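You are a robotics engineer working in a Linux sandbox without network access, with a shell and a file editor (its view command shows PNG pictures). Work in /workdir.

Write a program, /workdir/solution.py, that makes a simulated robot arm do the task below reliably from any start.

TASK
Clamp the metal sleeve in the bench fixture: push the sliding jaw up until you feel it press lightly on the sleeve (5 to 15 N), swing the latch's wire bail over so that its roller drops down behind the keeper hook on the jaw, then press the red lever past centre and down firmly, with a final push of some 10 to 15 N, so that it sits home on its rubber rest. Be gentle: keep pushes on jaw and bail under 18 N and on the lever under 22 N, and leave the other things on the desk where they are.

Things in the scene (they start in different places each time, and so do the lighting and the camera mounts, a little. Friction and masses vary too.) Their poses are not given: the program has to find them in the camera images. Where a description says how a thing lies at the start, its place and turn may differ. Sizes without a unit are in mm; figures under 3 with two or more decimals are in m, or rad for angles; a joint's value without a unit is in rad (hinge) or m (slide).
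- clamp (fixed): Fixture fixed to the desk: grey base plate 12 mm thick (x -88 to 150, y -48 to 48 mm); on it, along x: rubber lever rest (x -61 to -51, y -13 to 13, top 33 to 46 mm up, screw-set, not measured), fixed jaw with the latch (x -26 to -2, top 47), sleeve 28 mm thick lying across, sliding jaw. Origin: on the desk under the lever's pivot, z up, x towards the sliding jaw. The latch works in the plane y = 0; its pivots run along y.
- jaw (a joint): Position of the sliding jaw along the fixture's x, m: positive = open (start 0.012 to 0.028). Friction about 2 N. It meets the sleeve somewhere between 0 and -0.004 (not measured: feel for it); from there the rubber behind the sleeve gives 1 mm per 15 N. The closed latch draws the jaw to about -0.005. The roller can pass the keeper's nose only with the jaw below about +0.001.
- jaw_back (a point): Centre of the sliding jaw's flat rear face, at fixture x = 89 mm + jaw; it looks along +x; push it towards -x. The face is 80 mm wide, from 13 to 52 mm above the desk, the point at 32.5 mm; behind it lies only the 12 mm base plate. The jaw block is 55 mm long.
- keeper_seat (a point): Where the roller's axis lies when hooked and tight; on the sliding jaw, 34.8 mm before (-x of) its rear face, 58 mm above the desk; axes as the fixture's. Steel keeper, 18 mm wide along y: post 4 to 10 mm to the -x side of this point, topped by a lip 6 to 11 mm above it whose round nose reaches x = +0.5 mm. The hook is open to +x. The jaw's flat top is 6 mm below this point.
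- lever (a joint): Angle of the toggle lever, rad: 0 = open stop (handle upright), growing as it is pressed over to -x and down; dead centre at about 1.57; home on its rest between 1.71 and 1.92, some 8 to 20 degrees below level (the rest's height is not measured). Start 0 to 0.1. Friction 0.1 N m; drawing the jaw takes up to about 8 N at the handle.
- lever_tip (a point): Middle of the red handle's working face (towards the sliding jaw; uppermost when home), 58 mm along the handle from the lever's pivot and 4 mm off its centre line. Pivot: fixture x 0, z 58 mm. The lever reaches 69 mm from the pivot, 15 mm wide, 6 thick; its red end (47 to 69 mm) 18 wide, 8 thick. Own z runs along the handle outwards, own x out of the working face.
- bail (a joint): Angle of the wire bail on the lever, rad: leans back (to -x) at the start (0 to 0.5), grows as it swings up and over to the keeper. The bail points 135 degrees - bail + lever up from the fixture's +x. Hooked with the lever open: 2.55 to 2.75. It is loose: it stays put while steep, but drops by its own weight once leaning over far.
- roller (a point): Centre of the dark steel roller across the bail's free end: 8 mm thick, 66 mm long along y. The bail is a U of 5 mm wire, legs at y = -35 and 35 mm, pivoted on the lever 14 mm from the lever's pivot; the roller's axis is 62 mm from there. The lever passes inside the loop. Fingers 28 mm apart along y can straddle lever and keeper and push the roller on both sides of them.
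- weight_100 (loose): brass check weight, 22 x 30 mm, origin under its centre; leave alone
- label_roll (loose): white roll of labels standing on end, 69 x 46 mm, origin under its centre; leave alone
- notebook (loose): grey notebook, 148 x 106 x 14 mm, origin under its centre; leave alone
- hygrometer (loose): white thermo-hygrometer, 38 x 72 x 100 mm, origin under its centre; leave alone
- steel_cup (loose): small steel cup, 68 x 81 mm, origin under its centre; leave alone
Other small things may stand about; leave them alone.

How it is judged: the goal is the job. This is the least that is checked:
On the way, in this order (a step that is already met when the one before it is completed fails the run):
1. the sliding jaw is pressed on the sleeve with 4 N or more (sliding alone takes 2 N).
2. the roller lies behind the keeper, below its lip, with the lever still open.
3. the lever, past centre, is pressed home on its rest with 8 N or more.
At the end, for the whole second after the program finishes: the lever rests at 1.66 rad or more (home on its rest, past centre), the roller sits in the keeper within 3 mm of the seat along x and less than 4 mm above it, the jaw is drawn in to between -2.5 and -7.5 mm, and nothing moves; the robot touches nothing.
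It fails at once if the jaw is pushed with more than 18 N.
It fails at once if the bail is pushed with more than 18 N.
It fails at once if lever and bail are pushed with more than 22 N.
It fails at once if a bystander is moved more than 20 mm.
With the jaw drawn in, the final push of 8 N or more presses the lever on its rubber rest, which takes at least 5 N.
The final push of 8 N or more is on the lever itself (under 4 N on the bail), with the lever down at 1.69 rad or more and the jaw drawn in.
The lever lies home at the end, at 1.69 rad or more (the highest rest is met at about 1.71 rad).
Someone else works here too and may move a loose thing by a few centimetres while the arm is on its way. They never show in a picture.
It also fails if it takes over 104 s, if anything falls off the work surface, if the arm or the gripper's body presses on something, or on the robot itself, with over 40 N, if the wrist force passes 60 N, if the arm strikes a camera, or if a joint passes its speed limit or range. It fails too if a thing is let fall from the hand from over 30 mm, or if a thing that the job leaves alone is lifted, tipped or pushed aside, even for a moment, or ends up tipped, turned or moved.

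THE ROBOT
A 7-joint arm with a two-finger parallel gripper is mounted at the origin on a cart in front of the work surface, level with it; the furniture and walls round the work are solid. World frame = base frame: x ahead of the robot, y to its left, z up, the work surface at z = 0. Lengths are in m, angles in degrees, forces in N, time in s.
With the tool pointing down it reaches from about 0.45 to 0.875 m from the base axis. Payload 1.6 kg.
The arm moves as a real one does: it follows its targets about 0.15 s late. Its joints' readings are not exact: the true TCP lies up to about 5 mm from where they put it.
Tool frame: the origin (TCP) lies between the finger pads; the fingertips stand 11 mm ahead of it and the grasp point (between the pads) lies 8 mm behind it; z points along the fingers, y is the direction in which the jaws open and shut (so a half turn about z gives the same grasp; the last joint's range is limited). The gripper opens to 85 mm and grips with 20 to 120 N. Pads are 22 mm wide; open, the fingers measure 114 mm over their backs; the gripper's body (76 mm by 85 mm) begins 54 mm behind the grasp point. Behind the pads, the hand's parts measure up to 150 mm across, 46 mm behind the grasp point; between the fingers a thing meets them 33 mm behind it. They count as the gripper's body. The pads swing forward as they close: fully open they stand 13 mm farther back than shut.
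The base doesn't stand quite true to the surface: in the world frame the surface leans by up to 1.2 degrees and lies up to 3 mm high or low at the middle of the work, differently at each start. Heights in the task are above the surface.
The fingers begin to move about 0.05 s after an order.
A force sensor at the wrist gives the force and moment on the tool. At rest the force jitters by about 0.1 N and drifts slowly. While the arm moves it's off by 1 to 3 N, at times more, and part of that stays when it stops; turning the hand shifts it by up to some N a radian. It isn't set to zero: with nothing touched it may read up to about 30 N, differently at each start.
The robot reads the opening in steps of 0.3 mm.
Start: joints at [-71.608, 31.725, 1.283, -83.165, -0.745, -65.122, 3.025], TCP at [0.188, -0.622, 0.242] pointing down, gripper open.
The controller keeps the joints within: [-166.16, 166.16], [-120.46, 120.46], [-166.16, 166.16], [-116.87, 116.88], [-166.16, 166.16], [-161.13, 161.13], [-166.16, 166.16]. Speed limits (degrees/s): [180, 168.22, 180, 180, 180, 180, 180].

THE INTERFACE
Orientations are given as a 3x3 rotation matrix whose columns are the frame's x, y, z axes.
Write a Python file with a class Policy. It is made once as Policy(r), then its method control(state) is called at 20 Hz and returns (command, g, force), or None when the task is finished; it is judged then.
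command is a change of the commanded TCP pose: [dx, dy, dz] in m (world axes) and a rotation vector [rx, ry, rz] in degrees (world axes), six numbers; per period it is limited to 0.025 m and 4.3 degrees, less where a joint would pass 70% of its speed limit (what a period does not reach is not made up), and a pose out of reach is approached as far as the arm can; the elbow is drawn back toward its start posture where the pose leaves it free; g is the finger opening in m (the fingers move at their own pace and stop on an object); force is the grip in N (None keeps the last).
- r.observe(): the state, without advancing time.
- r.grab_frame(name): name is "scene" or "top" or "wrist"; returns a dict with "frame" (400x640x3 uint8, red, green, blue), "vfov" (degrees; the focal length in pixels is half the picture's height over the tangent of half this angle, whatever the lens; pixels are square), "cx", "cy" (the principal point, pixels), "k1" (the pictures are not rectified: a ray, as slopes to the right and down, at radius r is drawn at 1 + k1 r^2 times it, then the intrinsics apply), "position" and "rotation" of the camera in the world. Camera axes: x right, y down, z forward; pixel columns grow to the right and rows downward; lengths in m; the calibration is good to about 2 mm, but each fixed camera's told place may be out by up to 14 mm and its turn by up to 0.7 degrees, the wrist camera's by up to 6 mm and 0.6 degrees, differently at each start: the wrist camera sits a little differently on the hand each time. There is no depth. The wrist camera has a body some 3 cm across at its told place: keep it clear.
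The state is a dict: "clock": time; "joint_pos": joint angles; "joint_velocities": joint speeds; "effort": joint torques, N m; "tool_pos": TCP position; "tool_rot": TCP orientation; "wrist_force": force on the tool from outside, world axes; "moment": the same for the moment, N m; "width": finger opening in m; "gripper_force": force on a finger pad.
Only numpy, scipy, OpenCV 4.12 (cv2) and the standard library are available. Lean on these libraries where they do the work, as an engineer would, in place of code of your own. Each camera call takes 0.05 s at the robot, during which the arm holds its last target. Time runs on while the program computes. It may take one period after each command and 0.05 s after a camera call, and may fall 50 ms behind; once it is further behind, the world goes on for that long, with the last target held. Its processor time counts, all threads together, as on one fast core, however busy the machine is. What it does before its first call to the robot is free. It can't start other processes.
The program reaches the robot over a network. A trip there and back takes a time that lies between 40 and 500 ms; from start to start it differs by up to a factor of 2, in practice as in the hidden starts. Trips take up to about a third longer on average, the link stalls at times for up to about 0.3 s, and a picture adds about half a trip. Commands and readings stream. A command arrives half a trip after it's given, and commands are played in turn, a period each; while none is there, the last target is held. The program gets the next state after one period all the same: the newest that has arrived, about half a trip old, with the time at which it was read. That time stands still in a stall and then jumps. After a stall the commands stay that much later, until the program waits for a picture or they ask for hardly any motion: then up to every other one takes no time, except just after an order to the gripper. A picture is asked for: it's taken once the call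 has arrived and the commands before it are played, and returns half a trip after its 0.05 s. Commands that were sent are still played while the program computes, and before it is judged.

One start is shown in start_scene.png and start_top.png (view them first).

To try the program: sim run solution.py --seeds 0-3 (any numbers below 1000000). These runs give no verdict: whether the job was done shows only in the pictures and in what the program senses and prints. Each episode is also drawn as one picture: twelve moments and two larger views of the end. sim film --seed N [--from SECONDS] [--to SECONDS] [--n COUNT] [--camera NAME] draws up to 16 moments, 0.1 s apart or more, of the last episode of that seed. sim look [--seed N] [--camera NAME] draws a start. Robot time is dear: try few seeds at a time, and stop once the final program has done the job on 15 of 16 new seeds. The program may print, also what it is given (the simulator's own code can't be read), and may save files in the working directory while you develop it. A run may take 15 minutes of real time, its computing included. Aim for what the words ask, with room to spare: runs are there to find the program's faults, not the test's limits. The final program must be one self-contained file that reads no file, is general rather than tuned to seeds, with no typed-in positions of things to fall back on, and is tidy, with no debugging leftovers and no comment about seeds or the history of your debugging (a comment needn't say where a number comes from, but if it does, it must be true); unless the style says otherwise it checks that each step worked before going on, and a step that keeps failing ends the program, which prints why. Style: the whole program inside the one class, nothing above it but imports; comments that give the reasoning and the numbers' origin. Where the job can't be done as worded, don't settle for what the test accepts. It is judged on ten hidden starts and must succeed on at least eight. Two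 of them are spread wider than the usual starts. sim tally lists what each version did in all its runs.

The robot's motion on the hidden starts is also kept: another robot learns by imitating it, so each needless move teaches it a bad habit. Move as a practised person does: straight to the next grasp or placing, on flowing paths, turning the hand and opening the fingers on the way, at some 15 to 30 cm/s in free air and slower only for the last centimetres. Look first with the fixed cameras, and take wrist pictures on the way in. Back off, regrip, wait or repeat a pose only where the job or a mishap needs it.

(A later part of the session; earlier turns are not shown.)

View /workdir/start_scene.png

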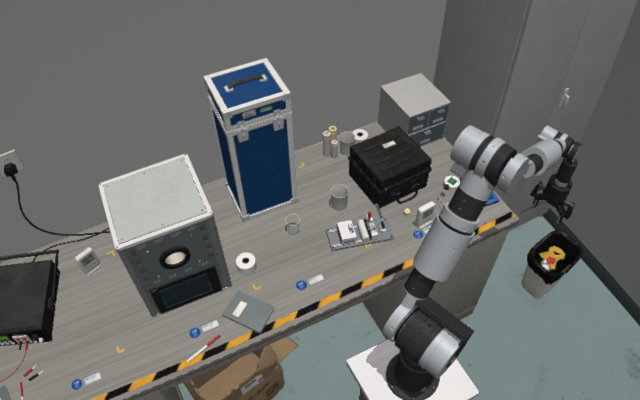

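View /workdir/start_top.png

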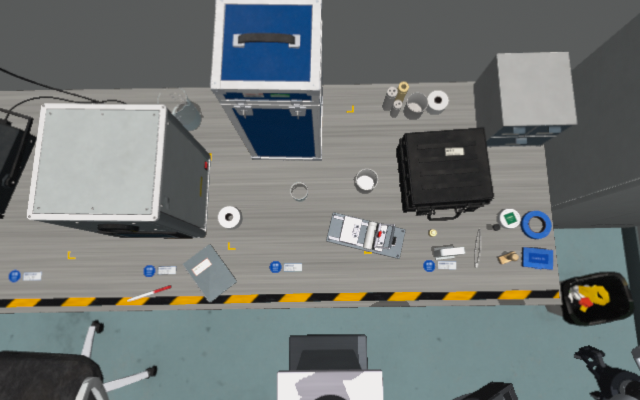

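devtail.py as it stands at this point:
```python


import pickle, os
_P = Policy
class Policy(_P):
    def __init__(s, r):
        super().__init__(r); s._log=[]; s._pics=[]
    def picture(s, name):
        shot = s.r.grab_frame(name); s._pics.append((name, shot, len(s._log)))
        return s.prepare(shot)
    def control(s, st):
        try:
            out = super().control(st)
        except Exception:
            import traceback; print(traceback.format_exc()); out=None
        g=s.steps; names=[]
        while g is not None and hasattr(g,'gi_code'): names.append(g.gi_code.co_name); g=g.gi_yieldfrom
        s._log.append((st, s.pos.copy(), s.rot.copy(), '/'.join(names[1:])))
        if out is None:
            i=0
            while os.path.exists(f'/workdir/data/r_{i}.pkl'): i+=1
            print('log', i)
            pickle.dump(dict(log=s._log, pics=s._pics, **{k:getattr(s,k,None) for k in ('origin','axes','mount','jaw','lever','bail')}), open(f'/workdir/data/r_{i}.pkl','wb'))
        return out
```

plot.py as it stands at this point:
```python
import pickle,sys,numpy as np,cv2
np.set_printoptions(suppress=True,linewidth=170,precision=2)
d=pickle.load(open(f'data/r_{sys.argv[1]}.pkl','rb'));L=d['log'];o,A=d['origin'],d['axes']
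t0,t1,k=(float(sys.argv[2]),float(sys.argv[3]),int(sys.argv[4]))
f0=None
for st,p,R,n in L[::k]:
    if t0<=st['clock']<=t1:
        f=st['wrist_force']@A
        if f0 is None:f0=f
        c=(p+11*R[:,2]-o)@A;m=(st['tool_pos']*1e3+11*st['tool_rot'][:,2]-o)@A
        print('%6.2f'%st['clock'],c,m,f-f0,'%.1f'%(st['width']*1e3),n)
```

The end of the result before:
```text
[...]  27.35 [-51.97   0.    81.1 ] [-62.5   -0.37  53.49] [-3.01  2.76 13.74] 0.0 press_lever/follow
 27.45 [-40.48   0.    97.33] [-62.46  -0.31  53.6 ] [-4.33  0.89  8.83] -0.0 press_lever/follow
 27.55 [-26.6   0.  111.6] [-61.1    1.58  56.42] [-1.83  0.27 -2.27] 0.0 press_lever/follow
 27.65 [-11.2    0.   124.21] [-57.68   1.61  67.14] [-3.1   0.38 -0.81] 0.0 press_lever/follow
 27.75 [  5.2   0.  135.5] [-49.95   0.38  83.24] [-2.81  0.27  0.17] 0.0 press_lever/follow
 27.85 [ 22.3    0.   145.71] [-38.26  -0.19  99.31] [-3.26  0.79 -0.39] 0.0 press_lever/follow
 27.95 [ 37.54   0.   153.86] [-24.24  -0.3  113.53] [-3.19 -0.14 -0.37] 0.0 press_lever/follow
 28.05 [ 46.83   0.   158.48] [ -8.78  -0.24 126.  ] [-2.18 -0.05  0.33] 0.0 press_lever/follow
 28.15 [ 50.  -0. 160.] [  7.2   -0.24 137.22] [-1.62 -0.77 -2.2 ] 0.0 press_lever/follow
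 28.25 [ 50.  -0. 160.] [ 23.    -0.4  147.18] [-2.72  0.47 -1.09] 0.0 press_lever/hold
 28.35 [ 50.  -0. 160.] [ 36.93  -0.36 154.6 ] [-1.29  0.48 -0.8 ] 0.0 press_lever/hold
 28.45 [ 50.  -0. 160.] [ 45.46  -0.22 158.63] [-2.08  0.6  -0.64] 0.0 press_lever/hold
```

```bash
cd /workdir; sim film --seed 0 --from 13.2 --to 16.2 --n 16 --camera wrist; cat > show.py <<'E'
import pickle,sys,numpy as np,cv2
rows=[]
for a in sys.argv[1:]:
    d=pickle.load(open(f'data/r_{a}.pkl','rb'))
    im=[s['frame'][:,150:470,::-1] for n,s,i in d['pics'][2:]][:5]
    rows.append(np.hstack(im+[np.zeros((400,320,3),np.uint8)]*(5-len(im))))
m=np.vstack(rows);m=m[:,m.any((0,2))];cv2.imwrite('m.png',(255*(m/255)**.75).astype(np.uint8))
E
python3 show.py 0
```

View /workdir/m.png

```text
picture: /workdir/pics/part_0_0.png
```

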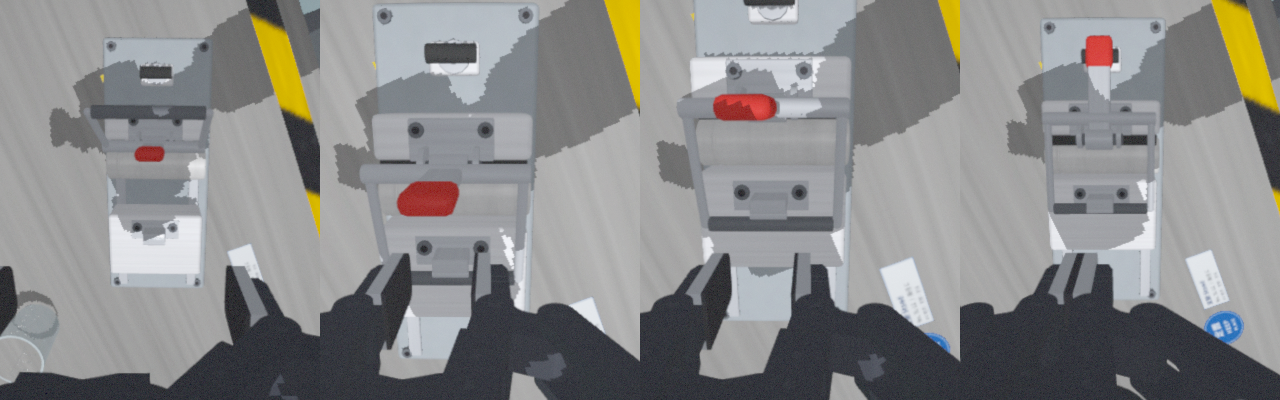

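View /workdir/pics/part_0_0.png

View /workdir/pics/film_8_0.png

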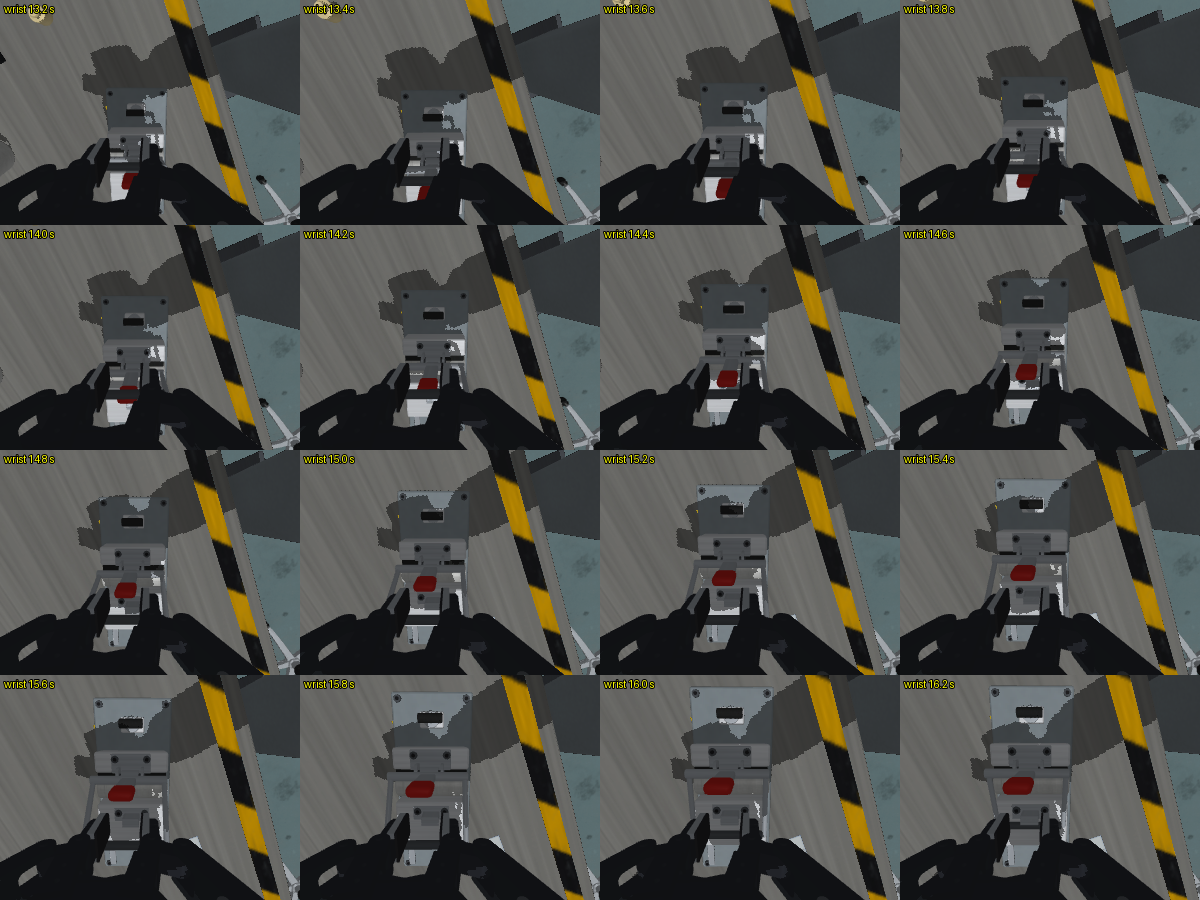

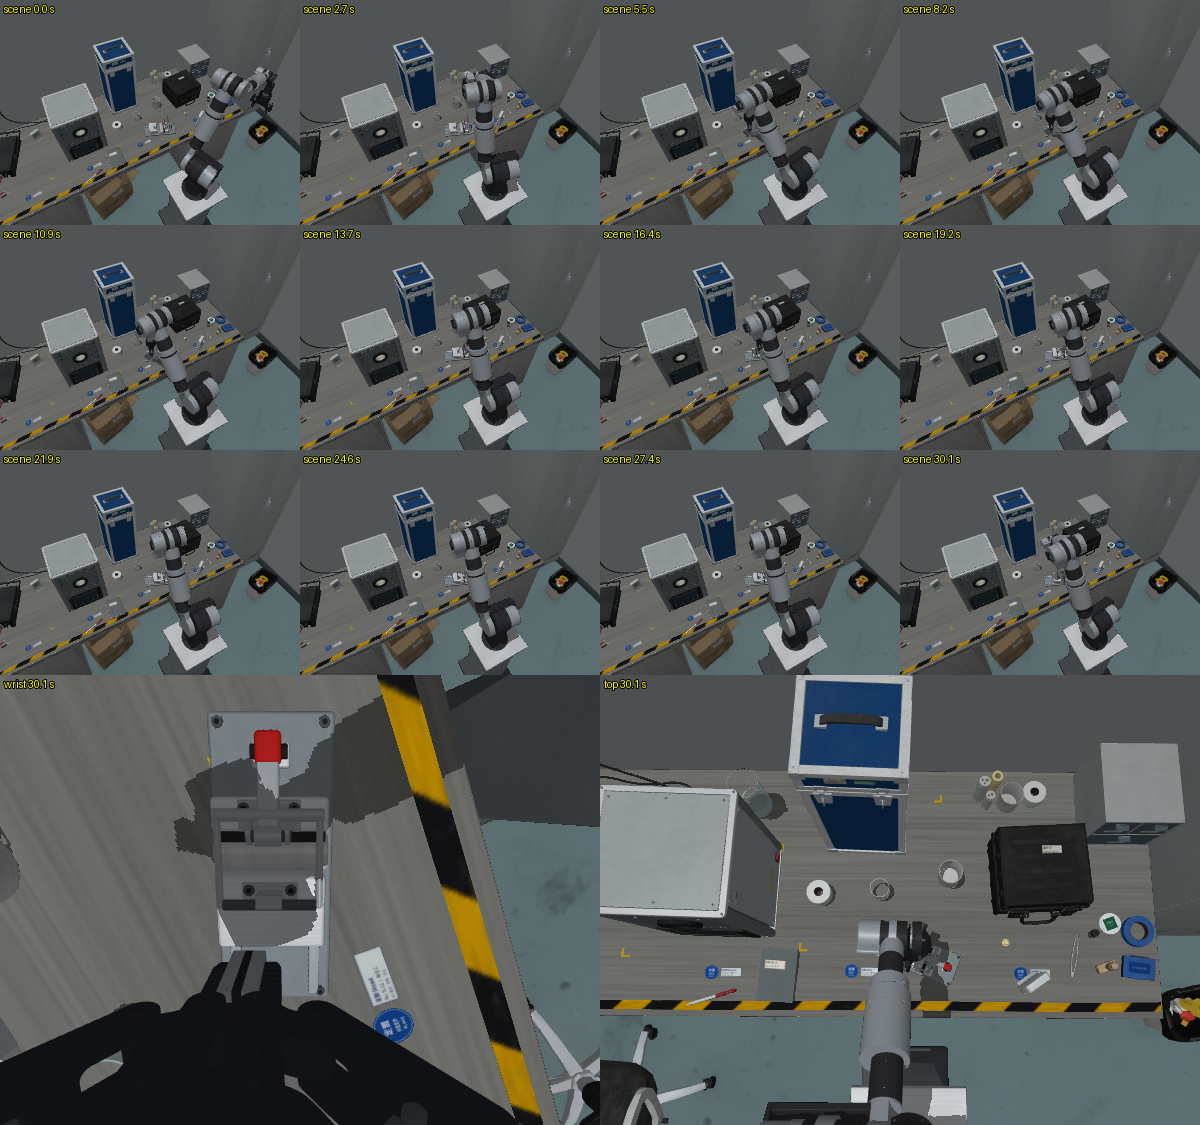

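```bash
cd /workdir; cat > solution.py <<'E'
import cv2
import numpy as np
from scipy.interpolate import BSpline, PchipInterpolator
from scipy.ndimage import map_coordinates
from scipy.optimize import least_squares
from scipy.spatial import cKDTree
from scipy.spatial.transform import Rotation


class Policy:
    """Clamps the sleeve: pushes the jaw up, swings the bail over, presses the lever home.

    Nothing is grasped: all three are pushes with the fingertips. The top camera finds the
    fixture roughly, one wrist picture on the way in finds it exactly, and the two presses end
    by feel. The steps are generators that yield one command per period.

    Units are mm, N, s and rad. Paths are those of the point midway between the fingertips, in
    the fixture's frame. The bail's angle is its slope: up from the fixture's +x.
    """

    DT = 0.05
    X, Y, Z = np.eye(3)
    TRIES = 3

    # The fixture, from the task's description.
    PIVOT = np.array([0.0, 0.0, 58.0])
    CRANK, BAIL, ROLLER = 14.0, 62.0, 4.0  # pivot to bail pivot, on to the roller, its radius
    JAW_BACK = 89.0                        # x of the jaw's rear face at jaw = 0
    SEAT = np.array([54.2, 0.0, 58.0])     # the keeper's seat at jaw = 0
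    # Screw sockets, triangulated from wrist pictures. They show as dark spots in light and in
    # shadow alike. The first two on the plate are a diagonal; the keeper's are for jaw = 0.
    PLATE_SCREWS = np.array([[-80.0, -40, 16], [142, 40, 16], [-80, 40, 16], [142, -40, 16]])
    KEEPER_SCREWS = np.array([[44.0, -15, 57.3], [44, 15, 57.3]])

    # The hand, from the task's description.
    PAD, TIP = 11.0, 11.0                  # half a pad's width; fingertips ahead of the TCP
    OPEN, STRADDLE, SHUT = 0.085, 0.028, 0.0  # finger openings, m
    # Its turn in the fixture's frame: down, fingers side by side along y, camera on the lever's side.
    HAND = np.diag([-1.0, 1.0, -1.0])
    # From here the wrist camera sees the whole plate, and the bail hides none of its screws.
    VIEW = np.array([35.0, 0.0, 195.0])

    FREE = 280.0    # mm/s in free air
    ACCEL = 800.0   # mm/s^2, along the path and across it
    BLOCKED = 20.0  # N: more than any planned push, with the sensor's 3 N error in motion

    class Failed(Exception):
        """A step that cannot be done; the message says why."""

    def __init__(self, r):
        self.r = r
        self.steps = self.job()
        self.opening = self.OPEN
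        self.sent = []  # every commanded TCP position so far
        self.ages = []  # periods by which the readings trailed the commands

    def control(self, state):
        self.state = state
        command = next(self.steps, None)
        return None if command is None else (command, self.opening, None)

    # ------------------------------------------------------------------ the job

    def job(self):
        self.pos, self.rot = 1e3 * self.state["tool_pos"], self.state["tool_rot"]
        try:
            self.find_roughly()
            self.calibrate_wrist_camera()
            yield from self.look()
            yield from self.hook_bail()
            yield from self.close_lever()
            print("Done: the sleeve is clamped.")
        except self.Failed as why:
            print("Stopped:", why)
            # Go back to where the hand was 0.75 s ago, so as not to stay pressing on anything.
            for pos in self.sent[:-16:-1]:
                yield self.go(pos)

    def look(self):
        """Go to the viewpoint over the fixture and measure the fixture and its joints."""
        # The way bows outwards: a chord would cut inside the arm's least reach.
        start, end = self.to_world(self.tip()), self.to_world(self.VIEW)
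        middle = (start + end) / 2
        middle[:2] *= (np.hypot(*start[:2]) + np.hypot(*end[:2])) / 2 / np.hypot(*middle[:2])
        middle[2] = max(start[2], end[2])
        self.opening = self.OPEN
        yield from self.follow((self.curve(self.tip(), self.to_fixture(middle), self.VIEW), self.FREE))
        # If a landmark is missed, a step aside changes the hand's shadow and what is hidden.
        for aside in (0, 20, -20):
            if aside:
                yield from self.follow((self.curve(self.tip(), self.VIEW + (10, aside, 15)), self.FREE))
            if self.find_exactly((yield from self.wrist_picture())):
                return
        raise self.Failed("the wrist camera does not find the fixture's screws, lever and roller")

    def hook_bail(self):
        """Close the jaw and bring the roller down behind the keeper; redo what did not work."""
        for attempt in range(self.TRIES):
            if attempt:
                yield from self.look()
            if self.jaw > 1.0:  # the roller passes the keeper's nose only below +1 mm
                yield from self.close_jaw()
            if self.bail > np.radians(25):
                yield from self.swing_bail()
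            else:
                yield from self.press_roller()
            if self.is_hooked((yield from self.wrist_picture())):
                return
        raise self.Failed("the roller does not get down behind the keeper")

    def close_jaw(self):
        """Come down behind the jaw, slide it up and press it on the sleeve with about 10 N."""
        self.opening = self.STRADDLE
        # The tips push at 30 mm: near the middle of the rear face, well above the 12 mm plate.
        shut = np.array([self.JAW_BACK + self.PAD, 0.0, 30.0])
        behind = shut + (self.jaw + 3) * self.X
        way = self.curve(self.tip(), behind + (11, 0, 100), behind + (11, 0, 0), behind)
        # The sleeve is met between jaw = 0 and -4; the slide ends 1.5 mm short of that.
        yield from self.follow((way, self.FREE), (self.curve(behind, shut + 1.5 * self.X), 35.0))
        # Measured: 2.6 N per commanded mm in this direction, mostly the arm's own give.
        force = yield from self.feel(-self.X, goal=10.5, stiffness=4.0, reach=14.0)
        jaw = self.felt_tip()[0] - shut[0]
        if force < 7.0 or not -8.0 < jaw < 2.5:
            raise self.Failed(f"the jaw did not meet the sleeve: {force:.1f} N at {jaw:.1f} mm")

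    def swing_bail(self):
        """Reach over the roller and carry it along its arc, the fingers astride the lever."""
        self.opening = self.STRADDLE
        # Where the pads' leading corner is held, relative to the roller's axis. It starts behind
        # and below, and rises a little faster than the roller, so that friction helps to lift
        # it. Past 55 degrees a push from behind could jam by friction, so the corner rolls over
        # on top. The bail was seen to drop at about 33 degrees; it is guided down to level in
        # case it is stiffer. There the camera sees the keeper just in front of the fingertips.
        corner = PchipInterpolator(np.radians([0, 35, 55, 85, 150]),
                                   [(19, 0, 5), (3, 0, 3), (-4, 0, -2), (-4, 0, -7), (-4, 0, -10)])
        slopes = np.linspace(self.bail + 0.08, 0.0, 80)  # begins 5 mm short of the roller
        arc = self.roller(slopes) + corner(slopes) - self.PAD * self.X
        corners = [self.tip()]
        if corners[0][2] < 60:  # behind the jaw: take the load off before rising
            corners += [corners[0] + (14, 0, 0), corners[0] + (12, 0, 70)]
        # The roller's top is 138 mm up at most.
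        corners += [(arc[0, 0] + 50, 0, 158), (arc[0, 0] - 16, 0, 158), arc[0] + (-12, 0, -3), arc[0]]
        yield from self.follow((self.curve(*corners), self.FREE), (arc, 80.0))

    def press_roller(self):
        """Nudge down a roller that hangs over the keeper instead of dropping."""
        self.opening = self.STRADDLE
        above = np.array([self.BAIL + 4, 0.0, self.roller(self.bail)[2] + self.ROLLER + 3])
        corners = [self.tip()]
        if corners[0][2] < 60:
            corners += [corners[0] + (14, 0, 0), corners[0] + (12, 0, 90)]
        yield from self.follow((self.curve(*corners, above + 40 * self.Z, above), self.FREE))
        # On the jaw the roller's top is 60 mm up.
        yield from self.feel(-self.Z, goal=8.0, stiffness=12.0, reach=above[2] - 61)
        yield from self.follow((self.curve(self.tip(), (70, 0, 77)), self.FREE))

    def close_lever(self):
        """Press the lever home, leave, and see that the latch is shut."""
        for _ in range(self.TRIES):
            force, angle = yield from self.press_lever()
            # Off upwards, and over to where the camera sees both the lever and the keeper.
            yield from self.follow((self.curve(self.tip(), self.tip() + 60 * self.Z, (45, 0, 135)), self.FREE))
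            cam = self.in_fixture((yield from self.wrist_picture()))
            self.lever = self.lever_angle(cam)
            if self.lever > 1.3 and not self.is_drawn(cam):
                raise self.Failed("the lever is down, but the roller has not drawn the jaw in")
            if self.lever > 1.3 and force > 10.0 and angle > 1.66:
                return
        raise self.Failed(f"the lever does not go home: {force:.1f} N at {angle:.2f} rad")

    def press_lever(self):
        """Take the lever over centre and press it on its rest; returns the force and its angle."""
        self.opening = self.SHUT
        # The pads' leading corner stays 60 mm along the working face, so that nothing slides
        # while the load builds. Towards centre it moves out, because beyond centre the trailing
        # corner takes over and should land on the red end too, over the rest (x = -52).
        angles = np.linspace(min(self.lever, 1.3) - 0.08, np.pi / 2, 80)
        arc = self.on_lever(angles, np.interp(angles, [0.9, np.pi / 2], [60, 71]), 4.0) + self.PAD * self.X
        # On the highest rest (1.71 rad) the face there is 54.7 mm up, on the lowest 43.4 mm.
        above = np.array([-52 - self.PAD, 0.0, 56.0])
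        way = self.curve(self.tip(), arc[0] + (35, 0, 3), arc[0])
        yield from self.follow((way, self.FREE), (arc, 55.0), (self.curve(arc[-1], above), 30.0))
        # Measured: 13.5 N per commanded mm downwards.
        force = yield from self.feel(-self.Z, goal=13.0, stiffness=15.0, reach=19.0)
        x, _, z = self.felt_tip() + self.PAD * self.X - self.PIVOT
        return force, np.arctan2(-x, z) + np.arcsin(4.0 / np.hypot(x, z))

    # ------------------------------------------------------------------ the fixture's geometry

    def to_world(self, point):
        return self.origin + np.asarray(point) @ self.axes.T

    def to_fixture(self, point):
        return (point - self.origin) @ self.axes

    def on_lever(self, angle, along, out=0.0):
        """The point `along` the handle from the pivot and `out` towards its working face."""
        sin, cos = np.sin(angle), np.cos(angle)
        return self.PIVOT + np.stack([out * cos - along * sin, 0 * sin, along * cos + out * sin], -1)

    def roller(self, slope):
        spoke = np.stack([np.cos(slope), 0 * slope, np.sin(slope)], -1)
        return self.on_lever(self.lever, self.CRANK) + self.BAIL * spoke

    # ------------------------------------------------------------------ motion and touch

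    def tip(self):
        """Where the fingertips were last sent."""
        return self.to_fixture(self.pos + self.TIP * self.rot[:, 2])

    def felt_tip(self):
        """Where the joint readings put the fingertips."""
        return self.to_fixture(1e3 * self.state["tool_pos"] + self.TIP * self.state["tool_rot"][:, 2])

    def go(self, pos, rot=None):
        """The command that moves the TCP's target to a world pose."""
        rot = self.rot if rot is None else rot
        turn = Rotation.from_matrix(rot @ self.rot.T).as_rotvec(degrees=True)
        command = np.r_[(pos - self.pos) / 1e3, turn]
        self.pos, self.rot = pos, rot
        self.sent.append(pos)
        return command

    @staticmethod
    def curve(*corners):
        """A smooth path from the first corner to the last that rounds off those between."""
        degree = min(3, len(corners) - 1)
        knots = np.r_[[0] * degree, np.linspace(0, 1, len(corners) - degree + 1), [1] * degree]
        return BSpline(knots, np.array(corners, float), degree)(np.linspace(0, 1, 120))

    def follow(self, *legs):
        """Run through legs (points, top speed) without a stop, squaring the hand on the way."""
        path = np.vstack([points[:-1] for points, _ in legs] + [legs[-1][0][-1]])
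        top = np.concatenate([np.full(len(points) - 1, speed) for points, speed in legs])
        step = np.diff(path, axis=0)
        ds = np.maximum(np.linalg.norm(step, axis=1), 1e-6)
        s = np.r_[0, np.cumsum(ds)]
        # Squared speeds: limited in bends (the arm's lag rounds off a slight kink taken at
        # 30 mm/s), then by what can be gained from the start and shed before the end.
        bend = np.linalg.norm(np.diff(step / ds[:, None], axis=0), axis=1) / ds[1:]
        v2 = np.r_[0, np.minimum(top[1:] ** 2, np.maximum(self.ACCEL / (bend + 1e-9), 30.0 ** 2)), 0]
        gain = 2 * self.ACCEL * s
        v2 = np.minimum.accumulate(v2 - gain) + gain
        v2 = np.minimum.accumulate((v2 + gain)[::-1])[::-1] - gain
        v = np.sqrt(np.maximum(v2, 1e-6))
        t = np.r_[0, np.cumsum(2 * ds / (v[1:] + v[:-1]))]

        rot = self.rot
        turn = Rotation.from_matrix(self.axes @ self.HAND @ rot.T).as_rotvec()
        # A short path is stretched until the hand turns at 50 degrees/s on average (86 allowed).
        periods = int(np.ceil(max(t[-1], np.linalg.norm(turn) / np.radians(50)) / self.DT))
        for now in np.linspace(0, t[-1], periods + 1)[1:]:
            if np.linalg.norm(self.state["wrist_force"] - self.zero) > self.BLOCKED:
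                raise self.Failed(f"something is in the way at {self.felt_tip().round()} mm on the fixture")
            self.time_the_link()
            tip = self.to_world([np.interp(now, t, coordinate) for coordinate in path.T])
            turned = Rotation.from_rotvec(turn * np.interp(now, t, s) / s[-1]).as_matrix() @ rot
            yield self.go(tip - self.TIP * turned[:, 2], turned)

    def time_the_link(self):
        """While moving fast, note how many periods ago the position now read was commanded."""
        past = np.array(self.sent[:-31:-1])
        if len(past) > 10:
            age = np.linalg.norm(past - 1e3 * self.state["tool_pos"], axis=1).argmin()
            if age and np.linalg.norm(past[age] - past[age - 1]) > 5.0:
                self.ages.append(age + 1)

    def feel(self, direction, goal, stiffness, reach):
        """Creep along `direction` until it resists with `goal` N, or for `reach` mm; returns the force.

        A reading shows the effect of a command given several periods earlier (link and lag).
        So the travel that has not shown yet is never more than would add the missing force at
        `stiffness` N/mm, taken on the high side: the force closes on the goal from below.
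        """
        way, start = self.axes @ direction, self.pos
        delay = round(np.median(self.ages))
        travel, forces, clock = [0.0] * delay, [], None
        while True:
            if self.state["clock"] != clock:  # in a stall there is no news, so no advance
                clock = self.state["clock"]
                forces.append((self.zero - self.state["wrist_force"]) @ way)
                shown = travel[-delay]
                # The first readings still belong to the move that led here.
                felt = len(forces) > delay
                if felt and (min(forces[-3:]) > goal - 1.5 or shown >= reach):
                    return float(np.mean(forces[-3:]))
                limit = min(shown + (goal - forces[-1]) / stiffness, reach)
                pace = goal / stiffness / delay
                # Backing off is kept for a real overshoot, or noise would make the hand dither.
                least = travel[-1] - (pace if forces[-1] > goal else 0.0)
                travel.append(np.clip(limit, least, travel[-1] + pace))
            yield self.go(start + travel[-1] * way)

    # ------------------------------------------------------------------ cameras

    def picture(self, name):
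        """A picture with its calibration. The arm rests free then, so the force is zeroed too."""
        shot = self.r.grab_frame(name)
        self.zero = self.r.observe()["wrist_force"]
        grey = shot["frame"].astype(np.float32).mean(axis=2)
        # In the logarithm a contrast is the same in light and in shadow.
        return dict(frame=shot["frame"], grey=grey, log=np.log(grey + 10), k1=shot["k1"],
                    position=1e3 * np.asarray(shot["position"]), rotation=np.asarray(shot["rotation"]),
                    centre=np.array([shot["cx"], shot["cy"]]),
                    focal=len(grey) / 2 / np.tan(np.radians(shot["vfov"]) / 2))

    def wrist_picture(self):
        for _ in range(3):  # the arm is 0.15 s behind its target
            yield self.go(self.pos)
        return self.remount(self.picture("wrist"), self.mount)

    def in_fixture(self, cam):
        return dict(cam, position=self.to_fixture(cam["position"]), rotation=self.axes.T @ cam["rotation"])

    @staticmethod
    def remount(cam, mount):
        """The camera shifted (mm) and turned (degrees) along its own axes."""
        return dict(cam, position=cam["position"] + cam["rotation"] @ mount[:3],
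                    rotation=cam["rotation"] @ Rotation.from_rotvec(mount[3:], degrees=True).as_matrix())

    @staticmethod
    def project(cam, points):
        ray = (points - cam["position"]) @ cam["rotation"]
        slope = ray[..., :2] / ray[..., 2:]
        return cam["centre"] + cam["focal"] * slope * (1 + cam["k1"] * (slope ** 2).sum(-1, keepdims=True))

    @staticmethod
    def back_project(cam, pixels, height):
        drawn = (np.reshape(pixels, (-1, 1, 2)) - cam["centre"]) / cam["focal"]
        slope = cv2.undistortPoints(drawn, np.eye(3), np.array([cam["k1"], 0, 0, 0]))[:, 0]
        ray = np.c_[slope, np.ones(len(slope))] @ cam["rotation"].T
        return cam["position"] + ray * (height - cam["position"][2]) / ray[:, 2:]

    @staticmethod
    def sample(image, pixels):
        return map_coordinates(image, [pixels[..., 1], pixels[..., 0]], order=1, mode="nearest")

    @staticmethod
    def red(cam):
        rgb = cam["frame"].astype(np.int16)
        other = np.maximum(rgb[..., 1], rgb[..., 2])
        return ((rgb[..., 0] > other + 25) & (rgb[..., 0] > 1.8 * other)).astype(np.uint8)

    @staticmethod
    def dark_spots(cam):
        """A map of how much each pixel looks like a screw socket, and the map's peaks."""
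        spot = cv2.GaussianBlur(cam["log"], (0, 0), 3.0) - cv2.GaussianBlur(cam["log"], (0, 0), 1.3)
        peak = (spot == cv2.dilate(spot, np.ones((5, 5)))) & (spot > 0.13)  # sockets gave about 0.35
        v, u = np.argwhere(peak[1:-1, 1:-1]).T + 1

        def vertex(before, after):  # of the parabola through a peak and its neighbours
            return (after - before) / (4 * spot[v, u] - 2 * before - 2 * after + 1e-9)

        return spot, np.c_[u + vertex(spot[v, u - 1], spot[v, u + 1]), v + vertex(spot[v - 1, u], spot[v + 1, u])]

    # ------------------------------------------------------------------ seeing

    def find_roughly(self):
        """Try each red patch in the top picture as the lever's tip, at every heading."""
        cam = self.picture("top")
        patches = cv2.connectedComponentsWithStats(self.red(cam))[3]
        tips = self.back_project(cam, patches, 122.0)[1:]  # the first patch is the background
        # Only what lies within reach and within 50 degrees of straight ahead can be on the desk.
        tips = tips[(np.hypot(*tips.T[:2]) < 900) & (abs(tips[:, 1]) < 1.2 * tips[:, 0])]
        if not len(tips):
            raise self.Failed("the top camera shows no red lever")
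        origins = tips * (1, 1, 0)
        turns = Rotation.from_euler("z", np.arange(0, 360, 2.0)[:, None], degrees=True).as_matrix()

        def shade(points):
            world = origins[:, None, None] + np.array(points) @ turns.transpose(0, 2, 1)
            return self.sample(cam["log"], self.project(cam, world))

        def brighter(light, dark):  # clipped, so that no single strong edge decides
            return np.clip(shade(light) - shade(dark), -0.3, 0.3).mean(-1)

        # Jaw and sleeve are brighter than the desk; rest and screws are darker than the plate.
        sides = [(x, y) for x in (66, 78, 90, 100) for y in (-1, 1)]
        around = [screw + (x, y, 0) for screw in self.PLATE_SCREWS for x in (-5, 5) for y in (-5, 5)]
        score = (brighter([(x, 34 * y, 52) for x, y in sides], [(x, 56 * y, 0) for x, y in sides])
                 + brighter([(20, -32, 40), (20, 32, 40)], [(20, -56, 0), (20, 56, 0)])
                 + brighter([(-74, -8, 12), (-74, 8, 12), (-56, -26, 12), (-56, 26, 12)],
                            [(-53, y, 40) for y in (-6, 6, -6, 6)])
                 + brighter(around, np.repeat(self.PLATE_SCREWS, 4, axis=0)))
        if score.max() < 0.5:  # of 1.2; the fixture scored 0.7 or more
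            raise self.Failed("nothing in the top picture looks like the fixture")
        patch, turn = np.unravel_index(score.argmax(), score.shape)
        self.axes = turns[turn]
        self.origin = origins[patch] + 3 * self.axes[:, 0]  # the lever leans back 0 to 6 mm

    def calibrate_wrist_camera(self):
        """Find how the wrist camera really sits, from the edges of the open, black finger pads.

        Its told place may be 6 mm out, more than the 5 mm between a finger and the lever.
        """
        cam = self.picture("wrist")
        cam.update(position=(cam["position"] - self.pos) @ self.rot, rotation=self.rot.T @ cam["rotation"])
        # In the tool frame: an edge's ends, and the way to its dark side. Pad sizes are the task's;
        # the rubber's thickness (1.4) and the rounded tip's outline (9.4) were fitted to pictures.
        edges = np.array([[(-7, -42.6, -2), (7, -42.6, -2), -self.Z],
                          [(-7, 42.6, -2), (7, 42.6, -2), -self.Z],
                          [(11, -44, -6), (11, -44, -34), self.Y],
                          [(11, 44, -6), (11, 44, -34), -self.Y],
                          [(-11, -42.6, -6), (-11, -42.6, -27), self.X],
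                          [(9.4, 44.6, -2), (9.4, 48, -2), -self.Z]])
        points = np.linspace(edges[:, 0], edges[:, 1], 10)
        pixels = self.project(cam, points)
        normal = (pixels[-1] - pixels[0])[:, ::-1] * (1, -1)
        inward = self.project(cam, points[0] + edges[:, 2]) - pixels[0]
        normal *= (np.sign((normal * inward).sum(1)) / np.linalg.norm(normal, axis=1))[:, None]

        def fall(image, at, span):  # in brightness, across the edges
            return self.sample(image, at - span * normal) - self.sample(image, at + span * normal)

        # First the best shift to the millimetre, then each edge point to a fraction of a pixel.
        shifts = np.mgrid[-8:9, -8:9, -8:9].reshape(3, -1).T
        tried = self.project(cam, points[::3] - shifts[:, None, None])
        score = np.clip(fall(cv2.GaussianBlur(cam["log"], (0, 0), 1.0), tried, 2.0), -0.5, 0.5).mean((1, 2))
        if score.max() < 0.25:  # of 0.5; the pads scored over 0.4
            raise self.Failed("the wrist camera does not show the finger pads")
        shift = shifts[score.argmax()]
        across = np.arange(-3, 3.05, 0.1)[:, None, None, None]
        lines = self.project(cam, points - shift) + across * normal
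        weight = np.maximum(fall(cv2.GaussianBlur(cam["grey"], (0, 0), 0.7), lines, 0.7), 1e-3)[..., None] ** 4
        found = (weight * lines).sum(0) / weight.sum(0)

        def misfit(mount):  # edges are good to 0.4 pixels; the turn is within 2 x 0.3 degrees
            off = ((self.project(self.remount(cam, mount), points) - found) * normal).sum(-1)
            return np.r_[off.ravel() / 0.4, mount[3:] / 0.3]

        self.mount = least_squares(misfit, np.r_[shift @ cam["rotation"], 0, 0, 0], loss="soft_l1").x

    def find_exactly(self, cam):
        """Fit the fixture's pose and jaw to its six screws, then read off lever and bail."""
        spot, spots = self.dark_spots(cam)
        if len(spots) < 6:
            return False
        # Each pair of spots near the ends of the plate's diagonal predicts the other corners.
        # Points in the plate's plane are complex numbers here, so a turn and scale is a factor.
        flat = self.back_project(self.in_fixture(cam), spots, self.PLATE_SCREWS[0, 2])[:, :2]
        tree = cKDTree(flat)
        first, second = (k.ravel().astype(int) for k in np.meshgrid(*tree.query_ball_point(self.PLATE_SCREWS[:2, :2], 60)))
        if not len(first):
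            return False
        seen, model = flat @ (1, 1j), self.PLATE_SCREWS[:, :2] @ (1, 1j)
        factor = (seen[second] - seen[first]) / (model[1] - model[0])
        corners = seen[first, None] + factor[:, None] * (model - model[0])
        miss, index = tree.query(np.stack([corners.real, corners.imag], -1))
        score = self.sample(spot, spots)[index].sum(1) - 0.1 * miss.sum(1)
        score[abs(abs(factor) - 1) > 0.06] = -np.inf  # 6 % would be 19 mm in height
        pixels = spots[index[score.argmax()]]

        def placed(q):  # origin, roll, pitch and heading, jaw
            return q[:3], Rotation.from_euler("xyz", q[3:6], degrees=True).as_matrix()

        def misfit(q, pixels):  # spots are good to 0.25 pixels; the desk leans 1.2 degrees at most
            origin, axes = placed(q)
            screws = np.vstack([self.PLATE_SCREWS, self.KEEPER_SCREWS + q[6] * self.X])[:len(pixels)]
            return np.r_[(self.project(cam, origin + screws @ axes.T) - pixels).ravel() / 0.25, q[3:5] / 0.8]

        heading = np.degrees(np.arctan2(self.axes[1, 0], self.axes[0, 0]))
        q = least_squares(misfit, np.r_[self.origin, 0, 0, heading, 0], args=(pixels,)).x
        origin, axes = placed(q)
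        local = dict(cam, position=(cam["position"] - origin) @ axes, rotation=axes.T @ cam["rotation"])
        q[6] = self.jaw_position(local, spot)
        keeper = cKDTree(spots).query(self.project(local, self.KEEPER_SCREWS + q[6] * self.X))[1]
        fit = least_squares(misfit, q, args=(np.vstack([pixels, spots[keeper]]),))
        if abs(fit.fun).max() > 4.0:  # a whole pixel out: some spot is not a screw
            return False
        self.origin, self.axes = placed(fit.x)
        self.jaw = fit.x[6]
        cam = self.in_fixture(cam)
        self.lever = self.lever_angle(cam)
        self.bail, contrast = self.bail_slope(cam, -20, 146)
        return self.lever < 0.3 and contrast > 0.2

    def jaw_position(self, cam, spot):
        """Where along its travel both of the keeper's screws fall on dark spots."""
        jaws = np.arange(-10, 34, 0.25)
        pixels = self.project(cam, self.KEEPER_SCREWS + jaws[:, None, None] * self.X)
        return jaws[self.sample(cv2.GaussianBlur(spot, (0, 0), 1.0), pixels).min(1).argmax()]

    def lever_angle(self, cam):
        """The angle at which the handle's end covers most red."""
        angles = np.arange(-0.05, 2.0, 0.01)
        points = np.stack([self.on_lever(angles, along, out) for along in (48, 58, 68) for out in (-4, 4)], 1)
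        red = cv2.GaussianBlur(self.red(cam).astype(np.float32), (0, 0), 3.0)
        return angles[self.sample(red, self.project(cam, points)).mean(1).argmax()]

    def bail_slope(self, cam, lowest, highest):
        """The slope, between two in degrees, at which the roller shows best, and its contrast."""
        slopes = np.radians(np.arange(lowest, highest, 0.5))
        contrast = self.roller_contrast(cam, self.roller(slopes))
        return slopes[contrast.argmax()], contrast.max()

    def roller_contrast(self, cam, centres):
        """How well (0 to 0.5) a dark bar of the roller's size shows at each centre."""
        side = np.cross(centres - cam["position"], self.Y)
        side /= np.linalg.norm(side, axis=1, keepdims=True)
        # The middle is left out: the keeper or the lever may hide it.
        axis = centres[:, None] + np.r_[-30:-11:2, 12:31:2][:, None] * self.Y

        def shade(offset):
            return self.sample(cam["log"], self.project(cam, axis + offset * side[:, None]))

        edges = [np.clip(shade(k * (self.ROLLER + 1.2)) - shade(k * (self.ROLLER - 1.2)), -0.5, 0.5) for k in (-1, 1)]
        return np.minimum(*edges).mean(1)

    def is_hooked(self, cam):
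        """On the jaw behind the keeper the bail slopes -15 degrees; on the keeper's lip, +1."""
        cam = self.in_fixture(cam)
        jaw = self.jaw_position(cam, self.dark_spots(cam)[0])
        slope, contrast = self.bail_slope(cam, -25, 15)
        return jaw < 2.5 and slope < np.radians(-8) and contrast > 0.2

    def is_drawn(self, cam):
        """The shut latch holds the jaw near -5 mm, with the roller within 3 mm of its seat."""
        jaw = self.jaw_position(cam, self.dark_spots(cam)[0])
        places = self.SEAT + (jaw + np.arange(-3, 3.1, 0.25))[:, None] * self.X
        return -8.5 < jaw < -2.0 and self.roller_contrast(cam, places).max() > 0.2
E
cat > devtail.py <<'E'


import pickle, os
_P = Policy
class _R:
    def __init__(s,r,p): s.r=r; s.p=p
    def observe(s): return s.r.observe()
    def grab_frame(s,n):
        shot=s.r.grab_frame(n); s.p._pics.append((n,shot,len(s.p._log))); return shot
class Policy(_P):
    def __init__(s, r):
        s._log=[]; s._pics=[]; super().__init__(_R(r,s))
    def find_exactly(s,cam):
        o=s.origin; ok=super().find_exactly(cam)
        print('exact',ok,s.origin.round(1),'moved',(s.origin-o).round(),Rotation.from_matrix(s.axes).as_euler('xyz',degrees=True).round(1),'mount',s.mount.round(1))
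        if hasattr(s,'bail'): print('  jaw %.1f lever %.2f bail %.0f'%(s.jaw,s.lever,np.degrees(s.bail)), s.bail_slope(s.in_fixture(cam),-20,146)[1].round(2))
        return ok
    def feel(s,*a,**k):
        t=s.state['clock']; n=len(s._log); f=yield from super().feel(*a,**k)
        print('  feel %.1f N'%f, 'tip',s.felt_tip().round(1),'cmd',s.tip().round(1),'t %.1f-%.1f'%(t,s.state['clock']),'delay',np.median(s.ages)); return f
    def is_hooked(s,cam):
        c=s.in_fixture(cam); b=s.bail_slope(c,-25,15); ok=super().is_hooked(cam)
        print('  hooked',ok,'jaw',s.jaw_position(c,s.dark_spots(c)[0]),'slope %.1f contrast %.2f'%(np.degrees(b[0]),b[1])); return ok
    def is_drawn(s,c):
        j=s.jaw_position(c,s.dark_spots(c)[0]); d=np.arange(-6,6.1,.25); k=s.roller_contrast(c,s.SEAT+(j+d)[:,None]*s.X)
        print('  drawn jaw',j,'roller dx',d[k.argmax()],k.max().round(2),'lever %.2f'%s.lever); return super().is_drawn(c)
    def press_lever(s):
        r=yield from super().press_lever(); print('  lever angle %.2f'%r[1]); return r
    def control(s, st):
        try:
            out = super().control(st)
        except Exception:
            import traceback; print(traceback.format_exc()); out=None
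        g=s.steps; names=[]
        while g is not None and hasattr(g,'gi_code'): names.append(g.gi_code.co_name); g=g.gi_yieldfrom
        s._log.append((st, s.pos.copy(), s.rot.copy(), '/'.join(names[1:][-3:]), s.zero))
        if out is None:
            i=0
            while True:
                try: f=open(f'/workdir/data/r_{i}.pkl','xb'); break
                except FileExistsError: i+=1
            J=np.array([l[0]['joint_pos'] for l in s._log])
            print('log', i, 'j4 min %.0f j7 max %.0f'%(J[:,3].min(),J[:,6].max()))
            pickle.dump(dict(log=s._log, pics=s._pics, **{k:getattr(s,k,None) for k in ('origin','axes','mount','jaw','lever','bail')}), f); f.close()
        return out
E
cat > plot.py <<'E'
import pickle,sys,numpy as np,cv2
np.set_printoptions(suppress=True,linewidth=170,precision=1,formatter={'float':'{:6.1f}'.format})
d=pickle.load(open(f'data/r_{sys.argv[1]}.pkl','rb'));L=d['log'];o,A=d['origin'],d['axes']
t0,t1,k=(float(sys.argv[2]),float(sys.argv[3]),int(sys.argv[4]))
for st,p,R,n,z in L[::k]:
    if t0<=st['clock']<=t1:
        c=(p+11*R[:,2]-o)@A;m=(st['tool_pos']*1e3+11*st['tool_rot'][:,2]-o)@A
        print('%6.2f'%st['clock'],c,m,(st['wrist_force']-z)@A,n[-18:])
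E
cat solution.py devtail.py > dev.py; sim run dev.py --seeds 1-3
```

```text
seed 1: ran (19.76 s, 0.05 s of it while the program computed)
  peaks (forces smoothed over 0.04 s; joint_speed as a share of its limit): {'wrist_N': 12.55, 'joint_speed': 0.17}
  printed:
    exact False [558.9  76.   -3.1] moved [  4. -17.  -3.] [  1.4  -0.3 110.3] mount [ 2.1 -1.2  1.7  0.   0.3 -0. ]
      jaw 17.1 lever 0.03 bail 141 0.19
    exact True [558.8  76.1  -3.1] moved [-0.  0. -0.] [  1.4  -0.3 110.3] mount [ 2.1 -1.2  1.7  0.   0.3 -0. ]
      jaw 17.1 lever 0.04 bail 142 0.28
      feel 9.3 N tip [95.6 -0.1 30.1] cmd [93.2 -0.  30. ] t 6.6-8.3 delay 6.0
      hooked True jaw -3.25 slope -15.5 contrast 0.45
      feel 11.8 N tip [-63.3  -0.   53.2] cmd [-63.    0.   52.1] t 15.1-17.1 delay 6.0
      lever angle 1.74
      drawn jaw -5.75 roller dx -0.25 0.48 lever 1.86
    Done: the sleeve is clamped.
    log 2 j4 min -107 j7 max 95
seed 2: ran (19.84 s, 0.05 s of it while the program computed)
  peaks (forces smoothed over 0.04 s; joint_speed as a share of its limit): {'wrist_N': 13.18, 'joint_speed': 0.24}
  printed:
    exact True [477.3  28.4  -5.3] moved [-14.  -3.  -5.] [ 0.5  0.  70.6] mount [-1.4 -1.8 -0.4  0.4 -0.3 -0.2]
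      jaw 18.9 lever 0.06 bail 127 0.48
      feel 9.3 N tip [98.5 -0.5 30.6] cmd [96.8 -0.  30. ] t 5.8-7.0 delay 7.0
      hooked True jaw -1.0 slope -12.0 contrast 0.50
      feel 12.1 N tip [-63.4  -0.3  49.8] cmd [-63.    0.   48.7] t 13.5-17.1 delay 7.0
      lever angle 1.80
      drawn jaw -5.0 roller dx -0.5 0.5 lever 1.91
    Done: the sleeve is clamped.
    log 3 j4 min -116 j7 max 127
seed 3: ran (7.54 s, 0.06 s of it while the program computed)
  peaks (forces smoothed over 0.04 s; joint_speed as a share of its limit): {'wrist_N': 0.81, 'joint_speed': 0.2}
  printed:
    exact False [519.9 -10.1   0. ] moved [0. 0. 0.] [ 0.  0. 94.] mount [-1.9  0.9  4.4 -0.   0.2 -0. ]
    exact False [519.9 -10.1   0. ] moved [0. 0. 0.] [ 0.  0. 94.] mount [-1.9  0.9  4.4 -0.   0.2 -0. ]
    exact False [519.9 -10.1   0. ] moved [0. 0. 0.] [ 0.  0. 94.] mount [-1.9  0.9  4.4 -0.   0.2 -0. ]
    Stopped: the wrist camera does not find the fixture's screws, lever and roller
    log 1 j4 min -109 j7 max 94
seed 1 drawn, picture: /workdir/pics/film_11_1.png
seed 2 drawn, picture: /workdir/pics/film_11_2.png
seed 3 drawn, picture: /workdir/pics/film_11_3.png
3 run
```

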